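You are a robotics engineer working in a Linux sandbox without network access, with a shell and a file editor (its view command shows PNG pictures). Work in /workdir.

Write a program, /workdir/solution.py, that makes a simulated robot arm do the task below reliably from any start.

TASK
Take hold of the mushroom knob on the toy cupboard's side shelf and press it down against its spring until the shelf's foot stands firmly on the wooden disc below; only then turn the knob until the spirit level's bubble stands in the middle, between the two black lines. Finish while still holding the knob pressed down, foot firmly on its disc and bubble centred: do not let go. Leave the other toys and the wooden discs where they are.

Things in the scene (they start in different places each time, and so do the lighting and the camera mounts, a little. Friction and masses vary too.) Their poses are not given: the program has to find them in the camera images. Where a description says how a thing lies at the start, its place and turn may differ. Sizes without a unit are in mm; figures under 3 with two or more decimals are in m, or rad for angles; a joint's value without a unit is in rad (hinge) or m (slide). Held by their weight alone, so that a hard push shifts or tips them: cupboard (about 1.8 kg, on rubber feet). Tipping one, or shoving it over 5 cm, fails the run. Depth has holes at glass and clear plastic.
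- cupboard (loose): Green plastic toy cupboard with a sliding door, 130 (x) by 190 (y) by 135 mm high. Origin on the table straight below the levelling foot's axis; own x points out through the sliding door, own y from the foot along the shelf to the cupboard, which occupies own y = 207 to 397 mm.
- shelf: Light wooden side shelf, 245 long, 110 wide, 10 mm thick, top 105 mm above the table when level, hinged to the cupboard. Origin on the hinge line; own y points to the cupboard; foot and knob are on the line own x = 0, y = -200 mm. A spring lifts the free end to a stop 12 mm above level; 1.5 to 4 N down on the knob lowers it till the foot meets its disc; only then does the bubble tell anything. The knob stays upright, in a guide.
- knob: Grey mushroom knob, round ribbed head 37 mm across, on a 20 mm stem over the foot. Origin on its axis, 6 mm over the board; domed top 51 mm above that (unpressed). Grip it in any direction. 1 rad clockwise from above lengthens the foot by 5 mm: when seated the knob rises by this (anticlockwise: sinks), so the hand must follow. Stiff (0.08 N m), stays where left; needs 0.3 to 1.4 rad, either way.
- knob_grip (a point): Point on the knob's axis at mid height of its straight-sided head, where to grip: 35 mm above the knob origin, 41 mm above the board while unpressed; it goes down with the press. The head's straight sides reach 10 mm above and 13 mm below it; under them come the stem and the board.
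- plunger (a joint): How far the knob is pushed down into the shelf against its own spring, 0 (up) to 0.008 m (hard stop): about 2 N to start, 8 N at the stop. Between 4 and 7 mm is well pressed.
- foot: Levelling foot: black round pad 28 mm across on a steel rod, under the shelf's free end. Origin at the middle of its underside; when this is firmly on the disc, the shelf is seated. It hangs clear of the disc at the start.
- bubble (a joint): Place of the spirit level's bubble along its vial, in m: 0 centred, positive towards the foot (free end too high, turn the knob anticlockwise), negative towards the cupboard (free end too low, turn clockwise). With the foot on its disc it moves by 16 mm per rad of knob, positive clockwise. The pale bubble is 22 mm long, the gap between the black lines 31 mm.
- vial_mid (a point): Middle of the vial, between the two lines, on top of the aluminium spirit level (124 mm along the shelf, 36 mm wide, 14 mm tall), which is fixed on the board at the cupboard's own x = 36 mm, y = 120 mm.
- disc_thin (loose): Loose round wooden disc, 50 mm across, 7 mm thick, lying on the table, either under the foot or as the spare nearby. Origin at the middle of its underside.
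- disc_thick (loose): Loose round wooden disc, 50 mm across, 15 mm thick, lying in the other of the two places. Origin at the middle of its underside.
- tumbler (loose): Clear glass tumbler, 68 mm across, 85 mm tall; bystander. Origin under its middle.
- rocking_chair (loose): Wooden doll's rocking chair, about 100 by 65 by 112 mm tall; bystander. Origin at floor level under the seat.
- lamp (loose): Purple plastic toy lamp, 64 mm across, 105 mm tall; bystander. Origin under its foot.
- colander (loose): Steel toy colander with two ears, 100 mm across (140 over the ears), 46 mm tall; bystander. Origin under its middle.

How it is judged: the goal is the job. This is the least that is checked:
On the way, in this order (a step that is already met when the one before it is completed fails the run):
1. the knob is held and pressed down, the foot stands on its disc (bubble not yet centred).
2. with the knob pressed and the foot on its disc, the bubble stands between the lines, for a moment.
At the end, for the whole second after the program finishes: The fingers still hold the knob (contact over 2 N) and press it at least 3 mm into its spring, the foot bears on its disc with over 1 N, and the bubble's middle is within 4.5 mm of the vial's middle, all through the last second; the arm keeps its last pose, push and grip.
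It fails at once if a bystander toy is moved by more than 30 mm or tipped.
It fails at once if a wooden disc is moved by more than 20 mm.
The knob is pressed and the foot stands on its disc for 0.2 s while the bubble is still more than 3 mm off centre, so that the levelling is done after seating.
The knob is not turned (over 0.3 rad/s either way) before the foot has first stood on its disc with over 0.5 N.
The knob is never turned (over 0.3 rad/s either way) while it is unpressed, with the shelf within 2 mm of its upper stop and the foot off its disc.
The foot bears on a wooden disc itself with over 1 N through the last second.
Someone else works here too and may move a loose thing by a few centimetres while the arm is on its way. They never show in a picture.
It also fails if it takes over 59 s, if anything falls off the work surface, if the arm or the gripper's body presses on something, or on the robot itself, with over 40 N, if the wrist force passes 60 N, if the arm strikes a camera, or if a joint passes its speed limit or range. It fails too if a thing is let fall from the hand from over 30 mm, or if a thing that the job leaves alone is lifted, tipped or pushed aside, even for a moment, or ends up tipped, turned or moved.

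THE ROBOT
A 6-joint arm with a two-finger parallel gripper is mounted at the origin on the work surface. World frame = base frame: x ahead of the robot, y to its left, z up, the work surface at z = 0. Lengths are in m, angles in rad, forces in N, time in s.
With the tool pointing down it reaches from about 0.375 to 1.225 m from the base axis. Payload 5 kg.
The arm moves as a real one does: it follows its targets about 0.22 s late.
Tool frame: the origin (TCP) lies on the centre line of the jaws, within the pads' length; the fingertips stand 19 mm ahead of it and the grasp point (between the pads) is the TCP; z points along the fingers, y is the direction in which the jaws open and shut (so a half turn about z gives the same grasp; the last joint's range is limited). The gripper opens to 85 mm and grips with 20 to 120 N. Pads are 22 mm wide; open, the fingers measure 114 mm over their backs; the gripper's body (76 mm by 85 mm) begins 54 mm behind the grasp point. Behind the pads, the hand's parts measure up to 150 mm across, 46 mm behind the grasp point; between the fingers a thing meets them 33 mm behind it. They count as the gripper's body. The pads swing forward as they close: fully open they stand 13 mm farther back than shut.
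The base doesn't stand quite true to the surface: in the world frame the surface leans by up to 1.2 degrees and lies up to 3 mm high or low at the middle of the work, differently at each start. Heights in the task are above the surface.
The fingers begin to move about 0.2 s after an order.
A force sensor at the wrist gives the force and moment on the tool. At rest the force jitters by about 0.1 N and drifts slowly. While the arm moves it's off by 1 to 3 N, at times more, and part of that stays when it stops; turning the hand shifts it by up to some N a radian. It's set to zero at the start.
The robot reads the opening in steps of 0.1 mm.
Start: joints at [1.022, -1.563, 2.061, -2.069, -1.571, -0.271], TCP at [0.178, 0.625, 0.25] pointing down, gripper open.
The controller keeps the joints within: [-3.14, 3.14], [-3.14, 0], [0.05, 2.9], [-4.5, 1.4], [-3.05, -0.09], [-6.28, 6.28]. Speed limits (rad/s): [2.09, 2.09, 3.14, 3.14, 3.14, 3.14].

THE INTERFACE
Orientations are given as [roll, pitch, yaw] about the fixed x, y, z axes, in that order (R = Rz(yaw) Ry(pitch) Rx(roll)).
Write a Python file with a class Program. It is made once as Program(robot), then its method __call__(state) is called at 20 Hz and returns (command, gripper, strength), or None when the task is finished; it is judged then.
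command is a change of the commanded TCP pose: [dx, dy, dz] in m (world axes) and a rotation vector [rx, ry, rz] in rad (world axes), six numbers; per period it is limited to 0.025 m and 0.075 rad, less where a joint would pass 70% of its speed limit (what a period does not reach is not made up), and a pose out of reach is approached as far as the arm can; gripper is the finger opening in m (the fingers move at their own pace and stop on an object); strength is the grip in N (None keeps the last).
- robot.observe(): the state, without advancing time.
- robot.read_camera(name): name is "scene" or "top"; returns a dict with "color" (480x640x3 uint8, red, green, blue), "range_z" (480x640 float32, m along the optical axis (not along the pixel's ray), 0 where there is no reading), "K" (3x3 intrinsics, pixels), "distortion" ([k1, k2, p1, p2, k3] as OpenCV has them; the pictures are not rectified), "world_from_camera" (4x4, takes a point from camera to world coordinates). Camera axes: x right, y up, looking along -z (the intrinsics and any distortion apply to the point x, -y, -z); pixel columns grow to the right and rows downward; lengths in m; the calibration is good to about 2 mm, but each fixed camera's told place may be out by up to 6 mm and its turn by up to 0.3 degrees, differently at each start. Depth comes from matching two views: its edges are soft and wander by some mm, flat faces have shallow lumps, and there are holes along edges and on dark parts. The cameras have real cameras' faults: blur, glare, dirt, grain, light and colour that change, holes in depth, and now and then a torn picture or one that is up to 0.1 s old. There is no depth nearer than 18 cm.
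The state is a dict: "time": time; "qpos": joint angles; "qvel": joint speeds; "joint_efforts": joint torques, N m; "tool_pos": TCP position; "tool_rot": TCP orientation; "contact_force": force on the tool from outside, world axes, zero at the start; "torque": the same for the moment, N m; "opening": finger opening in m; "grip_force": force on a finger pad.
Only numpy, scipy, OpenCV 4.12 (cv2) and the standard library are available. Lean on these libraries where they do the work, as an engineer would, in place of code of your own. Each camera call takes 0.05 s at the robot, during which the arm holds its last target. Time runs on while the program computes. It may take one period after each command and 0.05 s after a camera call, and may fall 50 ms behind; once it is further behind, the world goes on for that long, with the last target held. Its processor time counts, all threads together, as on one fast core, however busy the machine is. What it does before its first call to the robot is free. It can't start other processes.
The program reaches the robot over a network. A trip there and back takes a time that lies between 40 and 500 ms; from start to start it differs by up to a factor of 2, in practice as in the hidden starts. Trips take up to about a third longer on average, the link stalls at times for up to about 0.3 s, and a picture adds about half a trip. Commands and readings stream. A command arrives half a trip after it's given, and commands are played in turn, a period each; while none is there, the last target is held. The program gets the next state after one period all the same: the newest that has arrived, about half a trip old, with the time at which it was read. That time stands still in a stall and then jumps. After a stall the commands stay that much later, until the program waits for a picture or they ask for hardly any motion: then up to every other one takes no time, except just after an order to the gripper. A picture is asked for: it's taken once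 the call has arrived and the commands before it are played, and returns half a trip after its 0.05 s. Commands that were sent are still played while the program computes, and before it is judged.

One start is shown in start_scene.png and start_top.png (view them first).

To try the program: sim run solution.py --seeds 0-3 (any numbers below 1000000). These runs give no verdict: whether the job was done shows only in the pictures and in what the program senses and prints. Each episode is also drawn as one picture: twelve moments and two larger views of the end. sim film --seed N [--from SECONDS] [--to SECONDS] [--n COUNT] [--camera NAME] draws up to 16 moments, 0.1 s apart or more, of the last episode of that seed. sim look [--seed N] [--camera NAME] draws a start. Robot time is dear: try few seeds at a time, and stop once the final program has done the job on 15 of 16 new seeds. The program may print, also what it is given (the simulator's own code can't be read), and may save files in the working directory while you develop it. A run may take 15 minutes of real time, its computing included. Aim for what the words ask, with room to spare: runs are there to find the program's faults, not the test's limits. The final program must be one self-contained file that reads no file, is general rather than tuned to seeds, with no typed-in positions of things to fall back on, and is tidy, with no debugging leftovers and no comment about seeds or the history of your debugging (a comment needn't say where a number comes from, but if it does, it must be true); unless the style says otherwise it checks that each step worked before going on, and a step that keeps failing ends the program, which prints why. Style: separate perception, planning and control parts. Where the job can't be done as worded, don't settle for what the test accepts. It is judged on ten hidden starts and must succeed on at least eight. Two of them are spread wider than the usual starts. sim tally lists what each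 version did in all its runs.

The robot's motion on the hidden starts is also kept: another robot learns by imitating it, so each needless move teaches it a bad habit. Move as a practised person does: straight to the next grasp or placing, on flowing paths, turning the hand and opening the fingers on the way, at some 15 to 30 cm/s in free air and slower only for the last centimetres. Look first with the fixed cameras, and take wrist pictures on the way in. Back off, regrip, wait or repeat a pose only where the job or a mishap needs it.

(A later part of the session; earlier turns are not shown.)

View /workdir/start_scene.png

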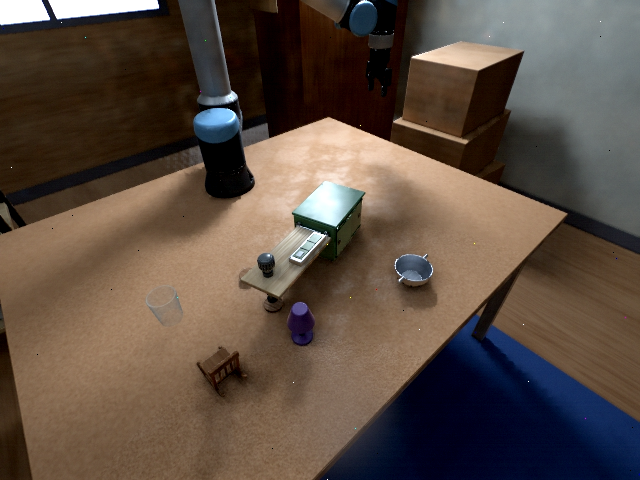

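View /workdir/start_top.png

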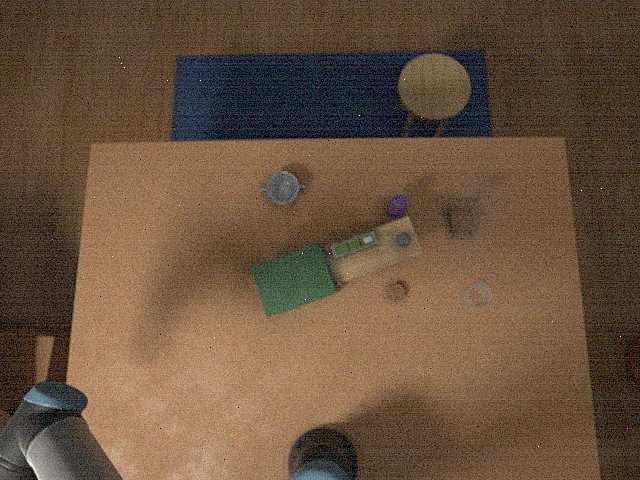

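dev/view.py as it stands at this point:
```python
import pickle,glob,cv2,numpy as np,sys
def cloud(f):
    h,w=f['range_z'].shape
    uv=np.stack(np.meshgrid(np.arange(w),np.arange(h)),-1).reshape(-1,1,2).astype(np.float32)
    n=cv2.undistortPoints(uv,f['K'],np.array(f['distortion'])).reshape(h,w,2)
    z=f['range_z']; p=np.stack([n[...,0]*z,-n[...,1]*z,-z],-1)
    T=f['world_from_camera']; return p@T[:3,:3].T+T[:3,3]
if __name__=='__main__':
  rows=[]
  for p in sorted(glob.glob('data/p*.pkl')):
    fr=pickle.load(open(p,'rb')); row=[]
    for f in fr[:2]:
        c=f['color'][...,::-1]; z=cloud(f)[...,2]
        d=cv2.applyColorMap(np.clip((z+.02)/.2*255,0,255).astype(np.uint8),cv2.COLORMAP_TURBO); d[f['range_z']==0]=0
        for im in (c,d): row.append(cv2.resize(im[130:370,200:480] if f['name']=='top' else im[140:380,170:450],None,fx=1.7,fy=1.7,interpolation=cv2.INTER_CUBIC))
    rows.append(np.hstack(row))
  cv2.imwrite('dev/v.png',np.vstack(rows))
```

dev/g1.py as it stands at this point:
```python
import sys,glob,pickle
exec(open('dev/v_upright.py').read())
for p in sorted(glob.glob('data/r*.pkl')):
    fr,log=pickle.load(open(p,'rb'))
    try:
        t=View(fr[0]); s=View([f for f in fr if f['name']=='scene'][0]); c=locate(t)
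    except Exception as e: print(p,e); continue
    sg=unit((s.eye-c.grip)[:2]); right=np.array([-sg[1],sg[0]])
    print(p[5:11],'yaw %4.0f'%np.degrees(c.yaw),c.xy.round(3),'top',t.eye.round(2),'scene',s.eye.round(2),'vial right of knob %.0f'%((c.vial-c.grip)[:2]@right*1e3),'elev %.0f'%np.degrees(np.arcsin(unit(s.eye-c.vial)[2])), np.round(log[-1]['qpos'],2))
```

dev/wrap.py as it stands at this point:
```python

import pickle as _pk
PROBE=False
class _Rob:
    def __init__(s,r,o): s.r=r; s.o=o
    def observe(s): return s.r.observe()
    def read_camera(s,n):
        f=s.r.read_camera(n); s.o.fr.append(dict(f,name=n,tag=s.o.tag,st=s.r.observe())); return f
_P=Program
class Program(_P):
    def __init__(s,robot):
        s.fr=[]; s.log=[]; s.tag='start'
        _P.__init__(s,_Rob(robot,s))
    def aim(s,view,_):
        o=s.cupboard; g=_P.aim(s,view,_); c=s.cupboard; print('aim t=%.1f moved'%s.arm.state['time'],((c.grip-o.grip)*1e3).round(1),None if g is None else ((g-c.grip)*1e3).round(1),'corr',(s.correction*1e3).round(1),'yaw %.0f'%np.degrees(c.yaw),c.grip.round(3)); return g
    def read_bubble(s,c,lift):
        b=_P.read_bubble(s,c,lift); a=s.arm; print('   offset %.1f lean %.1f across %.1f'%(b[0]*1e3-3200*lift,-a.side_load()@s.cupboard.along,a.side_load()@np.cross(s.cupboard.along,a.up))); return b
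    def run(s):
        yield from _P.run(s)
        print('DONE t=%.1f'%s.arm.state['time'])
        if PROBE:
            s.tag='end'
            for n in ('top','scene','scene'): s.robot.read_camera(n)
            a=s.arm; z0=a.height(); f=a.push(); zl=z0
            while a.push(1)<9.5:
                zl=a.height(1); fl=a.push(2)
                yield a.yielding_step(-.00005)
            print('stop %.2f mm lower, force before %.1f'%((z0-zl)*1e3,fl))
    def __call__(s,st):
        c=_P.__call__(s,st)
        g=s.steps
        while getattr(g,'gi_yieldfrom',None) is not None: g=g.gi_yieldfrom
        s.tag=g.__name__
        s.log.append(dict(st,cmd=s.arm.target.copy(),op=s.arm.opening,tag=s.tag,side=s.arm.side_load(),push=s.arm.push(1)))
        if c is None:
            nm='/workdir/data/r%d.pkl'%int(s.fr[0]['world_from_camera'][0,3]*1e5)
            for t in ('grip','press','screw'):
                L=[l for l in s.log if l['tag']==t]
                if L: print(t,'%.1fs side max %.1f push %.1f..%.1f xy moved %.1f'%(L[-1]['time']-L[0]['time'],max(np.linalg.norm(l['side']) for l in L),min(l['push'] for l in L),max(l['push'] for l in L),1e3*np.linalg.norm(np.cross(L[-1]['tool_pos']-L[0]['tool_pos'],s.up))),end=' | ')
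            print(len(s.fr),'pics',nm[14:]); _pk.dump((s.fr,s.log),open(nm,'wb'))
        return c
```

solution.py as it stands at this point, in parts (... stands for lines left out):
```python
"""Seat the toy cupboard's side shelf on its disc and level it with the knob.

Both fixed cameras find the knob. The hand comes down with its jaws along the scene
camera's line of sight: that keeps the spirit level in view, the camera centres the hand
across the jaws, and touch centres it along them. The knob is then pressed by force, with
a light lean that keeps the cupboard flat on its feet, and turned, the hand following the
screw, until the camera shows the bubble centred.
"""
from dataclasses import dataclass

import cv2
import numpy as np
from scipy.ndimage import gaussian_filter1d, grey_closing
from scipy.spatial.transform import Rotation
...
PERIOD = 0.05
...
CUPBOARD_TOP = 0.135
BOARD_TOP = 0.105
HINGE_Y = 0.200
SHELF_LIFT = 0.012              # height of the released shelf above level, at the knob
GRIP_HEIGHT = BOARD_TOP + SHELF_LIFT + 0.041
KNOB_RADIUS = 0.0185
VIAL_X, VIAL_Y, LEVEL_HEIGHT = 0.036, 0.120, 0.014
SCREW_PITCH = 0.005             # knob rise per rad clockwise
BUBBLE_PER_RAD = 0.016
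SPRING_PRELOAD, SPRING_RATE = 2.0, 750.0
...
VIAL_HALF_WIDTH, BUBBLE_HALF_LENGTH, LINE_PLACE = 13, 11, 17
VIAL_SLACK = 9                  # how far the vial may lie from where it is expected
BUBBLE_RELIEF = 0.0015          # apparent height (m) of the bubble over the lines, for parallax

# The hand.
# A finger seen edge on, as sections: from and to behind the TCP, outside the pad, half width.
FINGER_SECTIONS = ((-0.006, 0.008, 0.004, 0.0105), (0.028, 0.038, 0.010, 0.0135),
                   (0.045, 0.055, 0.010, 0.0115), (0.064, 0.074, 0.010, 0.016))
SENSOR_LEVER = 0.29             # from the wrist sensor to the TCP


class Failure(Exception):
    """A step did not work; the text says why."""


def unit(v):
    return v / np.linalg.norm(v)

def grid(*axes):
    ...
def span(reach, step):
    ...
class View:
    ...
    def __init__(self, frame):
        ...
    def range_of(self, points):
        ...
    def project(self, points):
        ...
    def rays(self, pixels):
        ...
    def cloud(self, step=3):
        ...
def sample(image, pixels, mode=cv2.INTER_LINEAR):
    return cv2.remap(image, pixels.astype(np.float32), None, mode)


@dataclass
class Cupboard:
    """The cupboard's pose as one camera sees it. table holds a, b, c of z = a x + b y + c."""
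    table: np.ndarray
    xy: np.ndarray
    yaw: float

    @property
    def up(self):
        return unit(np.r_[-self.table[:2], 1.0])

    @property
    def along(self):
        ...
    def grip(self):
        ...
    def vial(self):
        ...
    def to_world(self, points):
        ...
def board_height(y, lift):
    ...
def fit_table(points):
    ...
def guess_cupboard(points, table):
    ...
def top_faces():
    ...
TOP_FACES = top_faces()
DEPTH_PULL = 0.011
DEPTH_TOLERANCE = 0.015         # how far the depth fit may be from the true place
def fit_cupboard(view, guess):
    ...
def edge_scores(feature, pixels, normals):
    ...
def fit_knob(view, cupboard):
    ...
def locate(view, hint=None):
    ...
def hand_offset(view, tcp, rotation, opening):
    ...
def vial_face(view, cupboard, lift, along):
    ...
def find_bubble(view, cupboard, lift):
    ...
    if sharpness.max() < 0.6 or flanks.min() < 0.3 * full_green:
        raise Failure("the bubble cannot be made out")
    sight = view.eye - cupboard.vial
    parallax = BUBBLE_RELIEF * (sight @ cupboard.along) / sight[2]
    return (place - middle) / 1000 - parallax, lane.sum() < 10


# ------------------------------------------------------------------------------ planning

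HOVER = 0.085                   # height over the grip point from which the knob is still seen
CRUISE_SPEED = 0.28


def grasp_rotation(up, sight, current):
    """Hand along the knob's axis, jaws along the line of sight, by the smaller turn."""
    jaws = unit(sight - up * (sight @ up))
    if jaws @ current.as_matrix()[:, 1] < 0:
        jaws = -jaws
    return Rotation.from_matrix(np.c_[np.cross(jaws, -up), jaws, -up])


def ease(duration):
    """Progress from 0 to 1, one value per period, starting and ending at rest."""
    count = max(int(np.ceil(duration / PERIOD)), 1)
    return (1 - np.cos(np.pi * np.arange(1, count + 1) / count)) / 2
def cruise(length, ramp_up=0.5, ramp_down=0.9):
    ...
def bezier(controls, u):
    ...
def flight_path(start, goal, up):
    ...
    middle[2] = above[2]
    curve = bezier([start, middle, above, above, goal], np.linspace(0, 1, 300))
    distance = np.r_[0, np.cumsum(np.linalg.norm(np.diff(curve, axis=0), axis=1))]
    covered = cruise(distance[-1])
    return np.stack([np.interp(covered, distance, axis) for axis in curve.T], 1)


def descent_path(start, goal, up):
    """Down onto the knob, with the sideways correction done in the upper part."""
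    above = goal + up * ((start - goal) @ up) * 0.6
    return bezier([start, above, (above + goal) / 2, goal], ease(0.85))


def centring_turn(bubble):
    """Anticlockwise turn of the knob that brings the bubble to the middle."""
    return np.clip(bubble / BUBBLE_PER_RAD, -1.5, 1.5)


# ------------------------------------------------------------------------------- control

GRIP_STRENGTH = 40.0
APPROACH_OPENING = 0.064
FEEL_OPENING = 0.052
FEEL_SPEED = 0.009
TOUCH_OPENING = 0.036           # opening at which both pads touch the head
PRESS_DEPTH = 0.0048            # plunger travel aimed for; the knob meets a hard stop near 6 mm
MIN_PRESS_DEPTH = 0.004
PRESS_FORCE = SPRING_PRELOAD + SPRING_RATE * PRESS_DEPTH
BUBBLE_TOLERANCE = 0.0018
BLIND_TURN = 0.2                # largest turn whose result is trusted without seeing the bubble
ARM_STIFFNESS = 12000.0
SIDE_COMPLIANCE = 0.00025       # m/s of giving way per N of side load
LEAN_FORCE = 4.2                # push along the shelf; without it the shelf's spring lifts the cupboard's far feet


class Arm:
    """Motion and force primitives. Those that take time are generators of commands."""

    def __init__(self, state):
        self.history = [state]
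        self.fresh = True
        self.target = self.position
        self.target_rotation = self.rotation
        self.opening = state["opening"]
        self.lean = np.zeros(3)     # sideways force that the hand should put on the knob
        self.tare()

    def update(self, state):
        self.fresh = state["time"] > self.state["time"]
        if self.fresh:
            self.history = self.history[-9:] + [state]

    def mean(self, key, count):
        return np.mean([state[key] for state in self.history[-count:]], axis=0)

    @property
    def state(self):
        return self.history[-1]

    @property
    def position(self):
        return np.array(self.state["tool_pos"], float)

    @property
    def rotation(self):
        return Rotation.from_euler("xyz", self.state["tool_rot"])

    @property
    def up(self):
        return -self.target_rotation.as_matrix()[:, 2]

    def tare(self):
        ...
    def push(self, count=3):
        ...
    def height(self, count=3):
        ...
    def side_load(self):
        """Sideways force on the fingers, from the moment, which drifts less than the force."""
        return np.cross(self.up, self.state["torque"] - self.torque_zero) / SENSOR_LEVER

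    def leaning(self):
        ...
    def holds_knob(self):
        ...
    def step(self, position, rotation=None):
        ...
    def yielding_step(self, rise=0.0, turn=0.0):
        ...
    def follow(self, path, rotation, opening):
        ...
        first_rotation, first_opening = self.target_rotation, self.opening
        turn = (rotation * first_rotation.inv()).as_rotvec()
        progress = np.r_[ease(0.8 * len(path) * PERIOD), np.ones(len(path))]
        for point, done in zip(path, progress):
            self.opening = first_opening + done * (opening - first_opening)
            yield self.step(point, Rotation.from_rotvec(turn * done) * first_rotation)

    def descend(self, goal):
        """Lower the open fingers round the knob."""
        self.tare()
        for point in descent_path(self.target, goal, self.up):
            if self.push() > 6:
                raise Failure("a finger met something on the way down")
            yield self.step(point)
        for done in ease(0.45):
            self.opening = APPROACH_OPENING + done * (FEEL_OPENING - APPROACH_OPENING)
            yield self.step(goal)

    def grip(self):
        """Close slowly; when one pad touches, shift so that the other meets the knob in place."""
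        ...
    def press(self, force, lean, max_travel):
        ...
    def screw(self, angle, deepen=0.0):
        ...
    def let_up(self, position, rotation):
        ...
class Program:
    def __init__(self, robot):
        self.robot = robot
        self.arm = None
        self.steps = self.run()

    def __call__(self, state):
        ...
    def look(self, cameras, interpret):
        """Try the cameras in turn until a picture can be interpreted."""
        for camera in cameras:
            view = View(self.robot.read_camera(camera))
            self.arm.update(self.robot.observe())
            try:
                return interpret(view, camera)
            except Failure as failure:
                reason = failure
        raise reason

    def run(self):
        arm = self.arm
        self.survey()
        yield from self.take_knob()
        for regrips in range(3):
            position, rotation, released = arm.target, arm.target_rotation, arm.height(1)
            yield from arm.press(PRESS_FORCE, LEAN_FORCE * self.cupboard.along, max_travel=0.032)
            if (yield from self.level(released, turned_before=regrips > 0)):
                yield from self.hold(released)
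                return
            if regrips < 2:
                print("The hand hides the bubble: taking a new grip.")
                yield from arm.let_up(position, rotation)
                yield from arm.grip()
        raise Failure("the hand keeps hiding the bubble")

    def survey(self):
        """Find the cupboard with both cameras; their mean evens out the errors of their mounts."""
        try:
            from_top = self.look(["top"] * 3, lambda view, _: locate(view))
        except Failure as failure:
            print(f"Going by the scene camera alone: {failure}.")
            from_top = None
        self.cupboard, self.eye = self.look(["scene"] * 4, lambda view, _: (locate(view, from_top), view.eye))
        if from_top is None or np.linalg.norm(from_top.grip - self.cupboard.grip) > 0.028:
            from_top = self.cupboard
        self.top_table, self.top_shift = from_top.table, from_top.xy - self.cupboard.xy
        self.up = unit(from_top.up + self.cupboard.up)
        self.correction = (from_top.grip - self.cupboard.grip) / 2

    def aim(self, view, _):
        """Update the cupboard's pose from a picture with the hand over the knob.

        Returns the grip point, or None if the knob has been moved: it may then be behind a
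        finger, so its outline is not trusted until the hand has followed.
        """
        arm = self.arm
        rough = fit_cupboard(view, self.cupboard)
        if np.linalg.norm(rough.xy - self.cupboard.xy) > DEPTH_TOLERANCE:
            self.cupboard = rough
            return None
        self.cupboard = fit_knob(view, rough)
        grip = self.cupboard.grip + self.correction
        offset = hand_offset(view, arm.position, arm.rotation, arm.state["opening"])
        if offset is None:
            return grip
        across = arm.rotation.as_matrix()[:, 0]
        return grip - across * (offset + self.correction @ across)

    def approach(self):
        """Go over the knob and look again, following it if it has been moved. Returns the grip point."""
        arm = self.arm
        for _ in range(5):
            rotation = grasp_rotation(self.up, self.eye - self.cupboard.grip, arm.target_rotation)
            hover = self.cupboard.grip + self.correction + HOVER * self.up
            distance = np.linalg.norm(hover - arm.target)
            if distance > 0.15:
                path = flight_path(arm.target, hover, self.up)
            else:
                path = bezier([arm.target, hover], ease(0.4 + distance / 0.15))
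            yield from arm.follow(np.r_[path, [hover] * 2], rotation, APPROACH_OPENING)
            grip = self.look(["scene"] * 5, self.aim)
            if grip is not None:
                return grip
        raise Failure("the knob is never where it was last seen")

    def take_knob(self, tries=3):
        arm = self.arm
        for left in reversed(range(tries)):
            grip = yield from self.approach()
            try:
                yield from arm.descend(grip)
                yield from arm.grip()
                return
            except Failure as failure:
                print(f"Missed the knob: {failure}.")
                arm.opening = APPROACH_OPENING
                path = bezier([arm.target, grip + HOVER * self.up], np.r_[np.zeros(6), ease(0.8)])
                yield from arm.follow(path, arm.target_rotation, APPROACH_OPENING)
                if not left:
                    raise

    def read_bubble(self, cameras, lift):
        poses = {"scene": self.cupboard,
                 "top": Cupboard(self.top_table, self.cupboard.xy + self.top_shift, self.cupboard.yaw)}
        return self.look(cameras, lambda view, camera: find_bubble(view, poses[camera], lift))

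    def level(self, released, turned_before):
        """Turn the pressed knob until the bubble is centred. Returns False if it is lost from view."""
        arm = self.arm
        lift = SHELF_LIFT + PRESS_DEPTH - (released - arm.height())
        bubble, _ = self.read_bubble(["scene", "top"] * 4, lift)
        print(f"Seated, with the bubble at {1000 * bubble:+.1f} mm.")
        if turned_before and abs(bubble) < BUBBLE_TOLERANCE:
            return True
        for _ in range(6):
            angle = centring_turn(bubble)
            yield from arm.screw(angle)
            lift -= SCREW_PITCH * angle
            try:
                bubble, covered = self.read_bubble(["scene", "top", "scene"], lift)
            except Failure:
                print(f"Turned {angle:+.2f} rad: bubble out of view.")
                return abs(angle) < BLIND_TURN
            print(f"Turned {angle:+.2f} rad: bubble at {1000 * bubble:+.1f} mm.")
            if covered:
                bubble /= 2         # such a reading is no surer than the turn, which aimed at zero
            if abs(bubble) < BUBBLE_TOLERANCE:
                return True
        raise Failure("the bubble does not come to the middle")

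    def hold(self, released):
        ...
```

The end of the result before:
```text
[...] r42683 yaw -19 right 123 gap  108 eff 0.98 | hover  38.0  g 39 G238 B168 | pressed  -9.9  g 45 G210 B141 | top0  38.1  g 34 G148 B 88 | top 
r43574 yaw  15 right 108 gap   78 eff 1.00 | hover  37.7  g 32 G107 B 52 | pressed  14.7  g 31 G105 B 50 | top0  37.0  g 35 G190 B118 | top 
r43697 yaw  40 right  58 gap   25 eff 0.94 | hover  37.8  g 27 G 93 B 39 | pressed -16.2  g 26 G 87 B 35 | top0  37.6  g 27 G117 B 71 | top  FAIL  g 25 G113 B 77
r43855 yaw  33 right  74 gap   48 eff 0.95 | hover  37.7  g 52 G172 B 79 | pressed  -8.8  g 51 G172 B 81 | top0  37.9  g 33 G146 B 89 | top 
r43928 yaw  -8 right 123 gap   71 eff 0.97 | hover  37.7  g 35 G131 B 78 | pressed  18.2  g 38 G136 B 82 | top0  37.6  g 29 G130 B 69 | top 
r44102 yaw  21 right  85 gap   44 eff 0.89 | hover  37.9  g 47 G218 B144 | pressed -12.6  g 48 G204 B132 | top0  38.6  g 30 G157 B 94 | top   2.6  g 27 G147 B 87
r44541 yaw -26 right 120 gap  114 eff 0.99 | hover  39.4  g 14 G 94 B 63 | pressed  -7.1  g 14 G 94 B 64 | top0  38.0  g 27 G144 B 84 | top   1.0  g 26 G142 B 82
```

```bash
cd /workdir && cat > dev/ed.py <<'E'
s=open('dev/v_upright.py').read()
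def R(a,b):
    global s
    assert s.count(a)==1,(s.count(a),a); s=s.replace(a,b)
R('''across the jaws, and touch centres it along them. The knob is then pressed by force, with
a light lean that keeps the cupboard flat on its feet, and turned, the hand following the
screw, until the camera shows the bubble centred.
''','''across the jaws, and touch centres it along them. If glare or the fingers would keep that
camera from reading the level, the hand tilts aside on its way down, so that the top camera
sees past the wrist. The knob is then pressed by force, with a light lean that keeps the
cupboard flat on its feet, and turned, the hand following the screw, until a camera shows
the bubble centred.
''')
R('''SENSOR_LEVER = 0.29             # from the wrist sensor to the TCP
''','''SENSOR_LEVER = 0.29             # from the wrist sensor to the TCP
WRIST_REACH = 0.40              # from the wrist's housings to the TCP
WRIST_OFFSET = 0.164            # of the wrist from the upright plane through the base axis
''')
R('''# ------------------------------------------------------------------------------ planning
''','''def will_show_bubble(view, cupboard):
    """Whether this camera reads the released level and will see it past an upright hand."""
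    try:
        find_bubble(view, cupboard, SHELF_LIFT)
    except Failure:
        return False
    sideways = unit(np.cross(cupboard.up, view.eye - cupboard.grip))
    return abs((cupboard.vial - cupboard.grip) @ sideways) > FINGER_SHADOW


# ------------------------------------------------------------------------------ planning
''')
R('''WRIST_REACH = 0.40 ''','''FINGER_SHADOW = 0.045           # a vial nearer than this to the sight line through the knob may be hidden
WRIST_REACH = 0.40 ''')
R('''CRUISE_SPEED = 0.28
''','''CRUISE_SPEED = 0.28
WRIST_CLEARANCE = 0.085         # between the wrist's middle and the top camera's sight line to the vial
MAX_TILT = 0.45
''')
R('''def grasp_rotation(up, sight, current):
    """Hand along the knob's axis, jaws along the line of sight, by the smaller turn."""
    jaws = unit(sight - up * (sight @ up))
    if jaws @ current.as_matrix()[:, 1] < 0:
        jaws = -jaws
    return Rotation.from_matrix(np.c_[np.cross(jaws, -up), jaws, -up])
''','''def grasp_rotation(up, sight, current, tilt=0.0):
    """Jaws along the line of sight, by the smaller turn; the hand tilts about it to the viewer's left."""
    level_sight = unit(sight - up * (sight @ up))
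    jaws = level_sight if level_sight @ current.as_matrix()[:, 1] > 0 else -level_sight
    return Rotation.from_rotvec(tilt * level_sight) * Rotation.from_matrix(np.c_[np.cross(jaws, -up), jaws, -up])


def viewing_tilt(cupboard, scene_eye, top_eye, clearance):
    """The least tilt of the hand that lets the top camera see the vial past the wrist."""
    grip, vial = cupboard.grip, cupboard.vial
    crossing = vial + (top_eye - vial) * (grip[2] + WRIST_REACH - vial[2]) / (top_eye[2] - vial[2])
    heading = np.arctan2(grip[1], grip[0]) - np.arcsin(WRIST_OFFSET / np.linalg.norm(grip[:2]))
    away = np.array([np.sin(heading), -np.cos(heading), 0])
    gain = WRIST_REACH * unit(np.cross(scene_eye - grip, cupboard.up)) @ away
    return np.clip((clearance - (grip - crossing) @ away) / gain, 0, MAX_TILT)
''')
R('''def descent_path(start, goal, up):''','''def descent_path(start, goal, up, duration):''')
R('''goal], ease(0.85))''','''goal], ease(duration))''')
R('''        self.opening = state["opening"]
''','''        self.opening = state["opening"]
        self.up = np.array([0.0, 0.0, 1.0])     # the knob's axis
''')
R('''    @property
    def up(self):
        return -self.target_rotation.as_matrix()[:, 2]

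''','')
R('''        return np.cross(self.up, self.state["torque"] - self.torque_zero) / SENSOR_LEVER
''','''        lever = SENSOR_LEVER * self.rotation.as_matrix()[:, 2]
        moment = self.state["torque"] - self.torque_zero - np.cross(lever, self.push(1) * self.up)
        return np.cross(moment, self.up) / (lever @ self.up)
''')
R('''    def descend(self, goal):
        """Lower the open fingers round the knob."""
        self.tare()
        for point in descent_path(self.target, goal, self.up):
            if self.push() > 6:
                raise Failure("a finger met something on the way down")
            yield self.step(point)
''','''    def descend(self, goal, rotation):
        """Lower the open fingers round the knob."""
        self.tare()
        tilt = (rotation * self.target_rotation.inv()).magnitude()
        path = descent_path(self.target, goal, self.up, 0.85 + tilt)
        for command in self.follow(path, rotation, self.opening):
            yield command
            if self.push() > 6:
                raise Failure("a finger met something on the way down")
''')
R('''        for regrips in range(3):
            position, rotation, released = arm.target, arm.target_rotation, arm.height(1)
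''','''        for regrips in range(3):
            position, rotation, released = arm.target, arm.target_rotation, arm.height(1)
''')
R('''                print("The hand hides the bubble: taking a new grip.")
                yield from arm.let_up(position, rotation)
                yield from arm.grip()
        raise Failure("the hand keeps hiding the bubble")
''','''                print("Taking a new grip to get a view of the bubble.")
                self.cameras = ["top", "scene"]
                yield from arm.let_up(position, self.viewing_rotation(rotation, (1 + regrips / 2) * WRIST_CLEARANCE))
                yield from arm.grip()
        raise Failure("neither camera shows the bubble")
''')
R('''        try:
            from_top = self.look(["top"] * 3, lambda view, _: locate(view))
''','''        try:
            from_top = self.look(["top"] * 3, lambda view, _: locate(view))
''')
R('''        self.cupboard, self.eye = self.look(["scene"] * 4, lambda view, _: (locate(view, from_top), view.eye))
''','''        self.cupboard = self.look(["scene"] * 4, lambda view, _: locate(view, from_top))
''')
R('''        self.arm = None
''','''        self.arm = None
        self.eyes = {}
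''')
R('''            self.arm.update(self.robot.observe())
''','''            self.eyes[camera] = view.eye
            self.arm.update(self.robot.observe())
''')
R('''        self.up = unit(from_top.up + self.cupboard.up)
''','''        self.arm.up = unit(from_top.up + self.cupboard.up)
''')
R('''        grip = self.cupboard.grip + self.correction
        offset''','''        self.cameras = ["scene", "top"] if will_show_bubble(view, self.cupboard) else ["top", "scene"]
        grip = self.cupboard.grip + self.correction
        offset''')
R('''    def approach(self):''','''    def viewing_rotation(self, current, clearance=WRIST_CLEARANCE):
        """The hand's orientation on the knob that leaves the vial in view of the preferred camera."""
        scene, top = self.eyes["scene"], self.eyes["top"]
        tilt = viewing_tilt(self.cupboard, scene, top, clearance) if self.cameras[0] == "top" else 0.0
        return grasp_rotation(self.arm.up, scene - self.cupboard.grip, current, tilt)

    def approach(self):''')
R('grasp_rotation(self.up, self.eye - self.cupboard.grip','grasp_rotation(arm.up, self.eyes["scene"] - self.cupboard.grip')
R('self.correction + HOVER * self.up','self.correction + HOVER * arm.up')
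R('flight_path(arm.target, hover, self.up)','flight_path(arm.target, hover, arm.up)')
R('grip + HOVER * self.up]','grip + HOVER * arm.up]')
R('arm.descend(grip)','arm.descend(grip, self.viewing_rotation(arm.target_rotation))')
R('''    def read_bubble(self, cameras, lift):''','''    def read_bubble(self, lift):''')
R('''        return self.look(cameras, lambda view, camera: find''','''        return self.look(self.cameras * 2, lambda view, camera: find''')
R('''        bubble, _ = self.read_bubble(["scene", "top"] * 4, lift)
''','''        try:
            bubble, _ = self.read_bubble(lift)
        except Failure as failure:
            print(f"Seated, but {failure}.")
            return False
''')
R('self.read_bubble(["scene", "top", "scene"], lift)','self.read_bubble(lift)')
R('Returns False if it is lost from view.','Returns False if it is out of view.')
open('solution.py','w').write(s)
w=open('dev/wrap.py').read()
w=w.replace("def read_bubble(s,c,lift):","def read_bubble(s,lift):").replace("_P.read_bubble(s,c,lift); a=s.arm; print('   offset","_P.read_bubble(s,lift); a=s.arm; print('   ',s.fr[-1]['name'],'tilt %.2f'%np.arccos(-a.rotation.as_matrix()[:,2]@a.up),'offset").replace("s.up)","s.arm.up)").replace("('grip','press','screw')","('follow','descend','grip','press','screw')")
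open('dev/wrap.py','w').write(w)
E
python3 dev/ed.py && cat solution.py dev/wrap.py | sed 's/^PROBE=False/PROBE=True/' > dev/w.py && sim run dev/w.py --seeds 1011,1014 2>&1 | tail -30; cat dev/lg.py
```

```text
seed 1011: ran (18.76 s)
  peaks (forces smoothed over 0.04 s; joint_speed as a share of its limit): {'wrist_N': 13.91, 'joint_speed': 0.25}
  printed:
    aim t=4.1 moved [0.  0.2 0. ] [ 2.3 -1.7 -3.9] corr [ 5.1  0.7 -3.9] yaw 27 [0.654 0.068 0.161]
        top tilt 0.24 offset -1.8 lean 3.9 across -0.9
    Seated, with the bubble at -17.9 mm.
        top tilt 0.24 offset -0.6 lean 3.4 across -0.2
    Turned -1.12 rad: bubble at +1.1 mm.
    Done: holding the knob down with 5.2 N.
    DONE t=14.8
    stop 1.29 mm lower, force before 9.2
    follow 3.9s side max 0.6 push -2.9..2.2 xy moved 734.1 | descend 1.7s side max 1.8 push -1.1..1.6 xy moved 3.8 | grip 2.2s side max 2.2 push -0.2..0.8 xy moved 0.1 | press 3.7s side max 4.3 push 0.9..5.4 xy moved 0.7 | screw 2.9s side max 4.1 push 4.4..6.3 xy moved 0.5 | 8 pics r39059.pkl
seed 1014: ran (26.21 s, 0.05 s of it while the program computed)
  peaks (forces smoothed over 0.04 s; joint_speed as a share of its limit): {'wrist_N': 14.21, 'joint_speed': 0.33}
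  printed:
    aim t=3.9 moved [-1.   1.2 -0. ] [-3.4 -0.2  5.6] corr [-1.5  1.5  5.6] yaw 54 [0.545 0.109 0.149]
        top tilt 0.28 offset -0.2 lean 3.3 across -0.8
    Seated, with the bubble at -11.9 mm.
    Turned -0.74 rad: bubble out of view.
    Taking a new grip to get a view of the bubble.
        top tilt 0.28 offset 0.3 lean 3.5 across -0.8
    Seated, with the bubble at +0.1 mm.
    Done: holding the knob down with 5.3 N.
    DONE t=22.4
    stop 1.13 mm lower, force before 8.3
    follow 17.1s side max 1.5 push -2.1..2.0 xy moved 633.0 | descend 1.8s side max 2.2 push -1.4..1.7 xy moved 3.0 | grip 14.0s side max 4.8 push -0.3..1.8 xy moved 3.1 | press 14.5s side max 4.0 push 1.3..5.4 xy moved 0.3 | screw 2.6s side max 3.5 push 4.7..6.5 xy moved 1.0 | 12 pics r41012.pkl
seed 1011 drawn, picture: /workdir/pics/film_68_1011.png
seed 1014 drawn, picture: /workdir/pics/film_68_1014.png
2 run
import pickle,sys,numpy as np
from scipy.spatial.transform import Rotation as Ro
np.set_printoptions(precision=2,suppress=True,linewidth=200,floatmode='fixed')
fr,log=pickle.load(open(sys.argv[1],'rb'))[:2]
st=int(sys.argv[2])
for l in log[::st]:
    if l['tag'] in sys.argv[3:]: continue
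    R=Ro.from_euler('xyz',l['tool_rot']).as_matrix()*[1,-1,-1]
    print('%.2f %-6s'%(l['time'],l['tag']),l['tool_pos']*1e3,(l['cmd']-l['tool_pos'])*1e3,'%.2f'%l['tool_rot'][2],'F',l['contact_force']@R,'M',l['torque']@R*10,'%.1f %.1f g%.1f'%(l['op']*1e3,l['opening']*1e3,l['grip_force']))
```

View /workdir/pics/film_68_1014.png

```bash
cd /workdir && cat > dev/lg2.py <<'E'
import pickle,sys,numpy as np
np.set_printoptions(precision=1,suppress=True,linewidth=200,floatmode='fixed')
fr,log=pickle.load(open(sys.argv[1],'rb'))
for l in log[::int(sys.argv[2])]:
    if l['time']<float(sys.argv[3]): continue
    print('%.2f %-7s'%(l['time'],l['tag']),l['tool_pos']*1e3,(l['cmd']-l['tool_pos'])*1e3,'yaw %.2f'%l['tool_rot'][2],'push %.1f'%l['push'],l['side'],'%.1f g%.0f'%(l['opening']*1e3,l['grip_force']))
E
python3 dev/lg2.py data/r41012.pkl 4 4
cat > dev/v9.py <<'E'
import sys,pickle
exec(open('solution.py').read())
rows=[]
for p in sys.argv[1:]:
    fr,log=pickle.load(open(p,'rb')); k={'top':locate(View(fr[0]))}; k['scene']=locate(View(fr[1]),k['top'])
    ims=[]; seen=set()
    for f in fr[3:]:
        key=(f['name'],f['tag'],round(f['st']['tool_rot'][2],1))
        if key in seen: continue
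        seen.add(key)
        v=View(f); u=v.project(k[f['name']].vial).astype(int)-[40,40]
        ims.append(cv2.resize(f['color'][u[1]:u[1]+80,u[0]:u[0]+80,::-1],None,fx=3.5,fy=3.5,interpolation=cv2.INTER_CUBIC))
    ims=(ims+[ims[0]*0]*6)[:6]; rows.append(np.hstack(ims))
cv2.imwrite('dev/v.png',np.vstack(rows))
E
python3 dev/v9.py data/r39059.pkl data/r41012.pkl
```

View /workdir/dev/v.png

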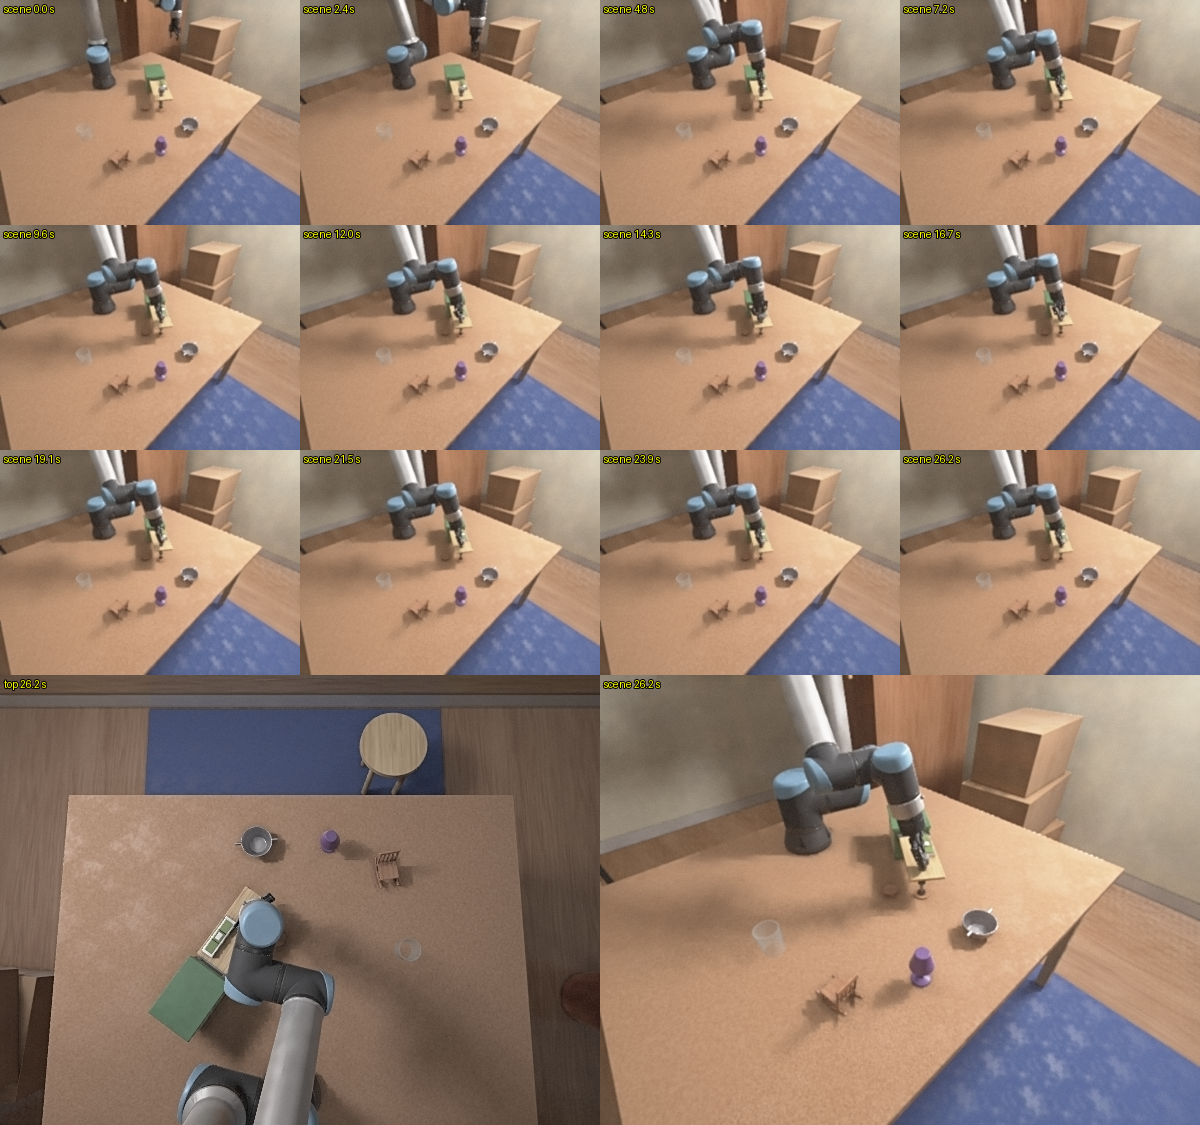

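```text
4.10 descend [543.4 110.0 239.6] [ -1.0  -0.4 -15.6] yaw 0.75 push 0.4 [-0.1  0.2 -0.0] 64.0 g0
4.30 descend [543.3 109.9 236.3] [ -1.8  -0.7 -33.8] yaw 0.75 push 1.4 [-0.1  0.2 -0.0] 64.0 g0
4.50 descend [542.7 109.6 223.0] [ -1.4  -0.7 -42.6] yaw 0.75 push 0.2 [-0.4 -0.0 -0.0] 64.0 g0
4.70 descend [542.0 109.2 202.3] [ -0.6  -0.4 -39.2] yaw 0.75 push -1.4 [-0.7 -0.4 -0.0] 64.0 g0
4.90 descend [541.6 108.9 181.0] [ -0.2  -0.2 -26.1] yaw 0.75 push 1.2 [-1.5 -1.2 -0.0] 64.0 g0
5.10 descend [541.4 108.7 164.5] [ 0.0 -0.0 -9.9] yaw 0.75 push -0.5 [-1.5 -1.1 -0.0] 64.0 g0
5.30 descend [541.4 108.7 156.5] [ 0.1 -0.0 -1.9] yaw 0.75 push -0.1 [-1.6 -1.2 -0.0] 64.0 g0
5.50 grip    [541.5 108.6 154.9] [-0.0  0.0 -0.3] yaw 0.75 push -0.0 [ 0.0 -0.1  0.0] 60.5 g0
5.70 grip    [541.5 108.7 154.6] [ 0.0 -0.0 -0.0] yaw 0.75 push 0.1 [-0.0 -0.0 -0.0] 52.9 g0
5.90 grip    [541.5 108.7 154.6] [-0.0 -0.0 -0.0] yaw 0.75 push -0.1 [ 0.0 -0.0  0.0] 51.0 g0
6.10 grip    [541.5 108.7 154.6] [-0.0 -0.0 -0.0] yaw 0.75 push 0.0 [-0.0  0.0 -0.0] 49.1 g0
6.30 grip    [541.5 108.7 154.6] [-0.0 -0.0 -0.0] yaw 0.75 push -0.1 [ 0.0 -0.0  0.0] 47.3 g0
6.50 grip    [541.5 108.7 154.6] [ 0.0 -0.0  0.0] yaw 0.75 push -0.0 [0.0 0.0 0.0] 45.6 g0
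6.70 grip    [541.5 108.7 154.6] [-0.0 -0.0 -0.0] yaw 0.75 push -0.0 [ 0.1 -0.0  0.0] 43.7 g0
6.90 grip    [541.5 108.6 154.6] [ 0.8 -0.9 -0.0] yaw 0.75 push 1.0 [ 0.6 -0.8  0.0] 41.9 g1
7.10 grip    [541.8 108.5 154.9] [ 1.6 -2.0 -0.3] yaw 0.76 push 1.7 [ 2.7 -3.5  0.1] 40.1 g2
7.30 grip    [542.7 107.5 154.8] [ 0.8 -1.0 -0.2] yaw 0.76 push 0.6 [ 0.2 -0.7  0.0] 38.8 g0
7.50 grip    [543.3 106.7 154.6] [ 0.2 -0.2 -0.0] yaw 0.75 push 0.9 [ 0.7 -0.8  0.0] 36.5 g1
7.70 press   [543.6 106.5 154.8] [-0.1  0.0 -1.4] yaw 0.76 push 1.7 [-0.3 -0.5  0.0] 34.9 g40
7.90 press   [543.6 106.5 154.7] [-0.2  0.0 -4.7] yaw 0.75 push 1.6 [-0.4 -0.4  0.0] 34.9 g40
8.10 press   [543.6 106.4 153.2] [-0.4  0.1 -4.4] yaw 0.76 push 1.8 [-0.4 -0.4 -0.0] 34.9 g40
8.30 press   [543.6 106.4 150.6] [-0.5  0.2 -3.8] yaw 0.75 push 2.0 [ 0.3 -0.7  0.0] 34.9 g40
8.50 press   [543.5 106.5 149.0] [-0.5  0.2 -4.1] yaw 0.76 push 2.2 [ 0.7 -1.2  0.0] 34.9 g40
8.70 press   [543.5 106.5 147.1] [-0.5  0.2 -3.7] yaw 0.76 push 2.3 [ 1.4 -1.5  0.0] 34.9 g40
8.90 press   [543.4 106.5 145.5] [-0.6  0.2 -3.6] yaw 0.76 push 2.4 [ 2.0 -1.9  0.0] 34.9 g40
9.10 press   [543.4 106.5 143.9] [-0.6  0.2 -3.7] yaw 0.76 push 2.3 [ 2.4 -2.1  0.0] 34.9 g40
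9.30 press   [543.4 106.5 142.5] [-0.6  0.2 -3.2] yaw 0.76 push 3.1 [ 2.6 -2.4  0.0] 34.9 g40
9.50 press   [543.4 106.5 140.9] [-0.6  0.2 -3.2] yaw 0.76 push 2.8 [ 2.8 -2.5  0.1] 34.9 g40
9.70 press   [543.4 106.5 139.8] [-0.6  0.2 -3.1] yaw 0.76 push 3.3 [ 2.8 -2.6  0.1] 34.9 g40
9.90 press   [543.4 106.5 138.4] [-0.6  0.2 -2.9] yaw 0.76 push 3.0 [ 2.9 -2.6  0.1] 34.9 g40
10.10 press   [543.4 106.5 137.3] [-0.6  0.2 -3.1] yaw 0.76 push 3.3 [ 2.9 -2.7  0.1] 34.9 g40
10.30 press   [543.4 106.4 136.1] [-0.6  0.2 -2.4] yaw 0.76 push 4.1 [ 2.6 -2.7  0.1] 34.9 g40
10.50 press   [543.5 106.4 134.9] [-0.7  0.2 -1.5] yaw 0.76 push 4.5 [ 2.4 -2.6  0.0] 34.9 g40
10.70 press   [543.5 106.4 134.4] [-0.7  0.2 -1.1] yaw 0.76 push 5.4 [ 2.3 -2.7  0.0] 34.9 g40
11.16 screw   [543.5 106.4 134.1] [-0.8  0.2 -0.6] yaw 0.76 push 5.5 [ 2.4 -2.5  0.0] 34.9 g40
11.36 screw   [543.4 106.4 134.1] [-0.8  0.3 -0.3] yaw 0.75 push 5.4 [ 2.4 -2.5  0.0] 34.9 g40
11.56 screw   [543.4 106.4 134.2] [-0.8  0.2  0.1] yaw 0.74 push 5.6 [ 2.1 -2.1  0.0] 34.9 g40
11.76 screw   [543.3 106.4 134.5] [-0.8  0.3  0.4] yaw 0.68 push 4.8 [ 2.0 -1.6  0.0] 34.9 g40
11.96 screw   [543.3 106.5 134.9] [-0.8  0.3  0.6] yaw 0.59 push 5.4 [ 1.6 -1.0  0.0] 34.9 g40
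12.16 screw   [543.2 106.6 135.5] [-0.8  0.3  0.7] yaw 0.47 push 5.7 [ 1.4 -0.2  0.0] 34.9 g40
12.36 screw   [543.1 106.6 136.1] [-0.8  0.3  0.6] yaw 0.34 push 5.2 [1.4 0.5 0.0] 34.9 g40
12.56 screw   [543.0 106.8 136.7] [-0.8  0.4  0.3] yaw 0.21 push 6.5 [1.2 0.9 0.0] 34.9 g40
12.76 screw   [542.9 106.9 137.2] [-0.8  0.4 -0.1] yaw 0.11 push 5.5 [1.8 1.1 0.0] 34.9 g40
12.96 screw   [542.9 107.0 137.6] [-0.8  0.4 -0.5] yaw 0.04 push 5.5 [2.1 0.7 0.0] 34.9 g40
13.16 screw   [542.8 107.2 137.9] [-0.8  0.4 -0.7] yaw 0.02 push 5.2 [ 2.6 -0.3  0.0] 34.9 g40
13.36 screw   [542.8 107.3 137.9] [-0.8  0.4 -0.8] yaw 0.01 push 5.5 [ 2.8 -1.1  0.0] 34.9 g40
14.59 let_up  [542.8 107.4 138.0] [-0.8  0.2  0.6] yaw 0.01 push 5.4 [ 3.2 -2.0  0.1] 34.9 g40
14.79 let_up  [542.8 107.4 138.0] [-0.7  0.2  6.1] yaw 0.01 push 5.2 [ 3.2 -2.0  0.1] 34.9 g40
14.99 let_up  [542.8 107.3 139.8] [-0.5  0.2 10.9] yaw 0.01 push 4.0 [ 3.2 -1.7  0.0] 34.9 g40
15.19 let_up  [542.7 107.3 144.8] [-0.4  0.2  9.6] yaw 0.01 push 2.5 [ 3.1 -1.4  0.0] 34.9 g40
15.39 let_up  [542.8 107.3 150.7] [-0.4  0.1  3.9] yaw 0.01 push 1.4 [ 2.7 -0.9  0.0] 34.9 g40
15.59 let_up  [542.8 107.3 154.1] [-0.4  0.2  0.5] yaw 0.01 push 1.5 [ 2.1 -0.6  0.0] 34.9 g40
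15.79 follow  [542.4 107.5 154.5] [-0.0 -0.0  0.1] yaw 0.01 push -0.1 [-0.3  1.4 -0.0] 51.9 g0
15.99 follow  [542.4 107.5 154.6] [ 0.2 -0.2  0.0] yaw 0.01 push -0.3 [-0.3  1.4 -0.0] 52.0 g0
16.19 follow  [542.4 107.5 154.6] [ 0.5 -0.5  0.0] yaw 0.04 push -0.3 [-0.4  1.3 -0.0] 52.0 g0
16.39 follow  [542.6 107.3 154.5] [ 0.6 -0.6  0.1] yaw 0.13 push -0.4 [-0.3  1.2 -0.0] 52.0 g0
16.59 follow  [542.8 107.0 154.5] [ 0.6 -0.5  0.1] yaw 0.29 push 0.1 [-0.4  0.9 -0.0] 52.0 g0
16.79 follow  [543.2 106.8 154.4] [ 0.3 -0.3  0.2] yaw 0.47 push 0.1 [-0.3  0.5 -0.0] 52.0 g0
16.99 follow  [543.4 106.5 154.5] [ 0.1 -0.0  0.1] yaw 0.63 push -0.2 [-0.1  0.3 -0.0] 52.0 g0
17.19 grip    [543.5 106.5 154.6] [-0.0  0.0  0.0] yaw 0.73 push 0.2 [-0.0 -0.1  0.0] 52.0 g0
17.39 grip    [543.5 106.5 154.6] [-0.0  0.0 -0.0] yaw 0.75 push -0.0 [ 0.1 -0.0  0.0] 52.0 g0
17.59 grip    [543.5 106.5 154.6] [-0.0 -0.0 -0.0] yaw 0.75 push 0.1 [ 0.0 -0.0  0.0] 51.4 g0
17.79 grip    [543.5 106.5 154.6] [-0.0 -0.0 -0.0] yaw 0.75 push 0.1 [ 0.0 -0.0  0.0] 49.6 g0
17.99 grip    [543.5 106.5 154.6] [ 0.0 -0.0 -0.0] yaw 0.75 push -0.2 [0.1 0.0 0.0] 47.7 g0
18.19 grip    [543.5 106.5 154.6] [-0.0 -0.0 -0.0] yaw 0.75 push 0.2 [-0.0 -0.0 -0.0] 46.0 g0
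18.39 grip    [543.5 106.5 154.6] [-0.0 -0.0  0.0] yaw 0.75 push 0.1 [-0.0 -0.0 -0.0] 44.2 g0
18.59 grip    [543.5 106.5 154.6] [ 0.0  0.0 -0.0] yaw 0.75 push 0.1 [ 0.0 -0.0  0.0] 42.3 g0
18.79 grip    [543.5 106.5 154.6] [-0.0 -0.0 -0.0] yaw 0.75 push -0.1 [-0.0  0.0 -0.0] 40.6 g0
18.99 grip    [543.5 106.5 154.6] [-0.0 -0.0 -0.0] yaw 0.75 push -0.1 [0.1 0.0 0.0] 38.8 g0
19.19 grip    [543.5 106.5 154.6] [-0.0 -0.0 -0.0] yaw 0.75 push -0.2 [-0.0  0.0 -0.0] 36.9 g0
19.39 grip    [543.5 106.5 154.7] [-0.0 -0.0 -0.1] yaw 0.75 push 1.1 [ 0.1 -0.5  0.0] 35.5 g17
19.59 press   [543.6 106.4 154.7] [-0.1  0.0 -1.3] yaw 0.76 push 1.4 [-0.3 -0.4  0.0] 34.9 g40
19.79 press   [543.6 106.4 154.6] [-0.2  0.0 -4.8] yaw 0.76 push 1.6 [-0.4 -0.3 -0.0] 34.9 g40
19.99 press   [543.6 106.4 153.2] [-0.4  0.1 -4.3] yaw 0.76 push 2.5 [-0.5 -0.3 -0.0] 34.9 g40
20.19 press   [543.6 106.4 150.5] [-0.5  0.2 -3.6] yaw 0.76 push 2.3 [ 0.1 -0.8  0.0] 34.9 g40
20.39 press   [543.5 106.5 149.2] [-0.5  0.2 -4.0] yaw 0.76 push 2.3 [ 0.7 -1.0  0.0] 34.9 g40
20.59 press   [543.5 106.5 147.3] [-0.6  0.2 -3.5] yaw 0.76 push 2.5 [ 1.3 -1.5  0.0] 34.9 g40
20.79 press   [543.4 106.5 145.7] [-0.6  0.2 -3.5] yaw 0.76 push 2.8 [ 1.9 -1.9  0.0] 34.9 g40
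20.99 press   [543.4 106.5 144.2] [-0.6  0.2 -3.5] yaw 0.76 push 2.7 [ 2.3 -2.1  0.0] 34.9 g40
21.19 press   [543.4 106.5 142.8] [-0.6  0.2 -3.2] yaw 0.76 push 2.9 [ 2.6 -2.5  0.0] 34.9 g40
21.39 press   [543.4 106.5 141.4] [-0.6  0.2 -2.8] yaw 0.76 push 2.9 [ 2.8 -2.5  0.1] 34.9 g40
21.59 press   [543.4 106.5 140.2] [-0.6  0.2 -2.8] yaw 0.76 push 3.4 [ 2.7 -2.5  0.1] 34.9 g40
21.79 press   [543.4 106.5 139.1] [-0.7  0.2 -2.1] yaw 0.76 push 4.5 [ 2.3 -2.5  0.0] 34.9 g40
21.99 press   [543.4 106.5 138.1] [-0.7  0.2 -1.1] yaw 0.76 push 5.3 [ 2.1 -2.6  0.0] 34.9 g40
23.22 run     [543.4 106.4 137.7] [-0.7  0.3 -0.8] yaw 0.76 push 5.3 [ 2.5 -2.7  0.0] 34.9 g40
23.42 run     [543.4 106.4 137.7] [-0.8  0.2 -1.0] yaw 0.76 push 5.5 [ 2.4 -2.8  0.1] 34.9 g40
23.62 run     [543.4 106.4 137.6] [-0.8  0.2 -1.1] yaw 0.76 push 5.5 [ 2.5 -2.7  0.1] 34.9 g40
23.82 run     [543.4 106.4 137.4] [-0.8  0.2 -1.1] yaw 0.76 push 5.6 [ 2.7 -2.7  0.1] 34.9 g40
24.02 run     [543.4 106.4 137.2] [-0.8  0.2 -1.1] yaw 0.76 push 6.0 [ 2.6 -2.7  0.1] 34.9 g40
24.22 run     [543.4 106.4 137.1] [-0.8  0.2 -1.2] yaw 0.76 push 5.9 [ 2.7 -2.6  0.1] 34.9 g40
24.42 run     [543.4 106.4 136.9] [-0.8  0.2 -1.1] yaw 0.76 push 6.2 [ 2.8 -2.6  0.1] 34.9 g40
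24.62 run     [543.4 106.4 136.7] [-0.9  0.3 -1.2] yaw 0.76 push 7.3 [ 2.4 -2.4  0.0] 34.9 g40
```

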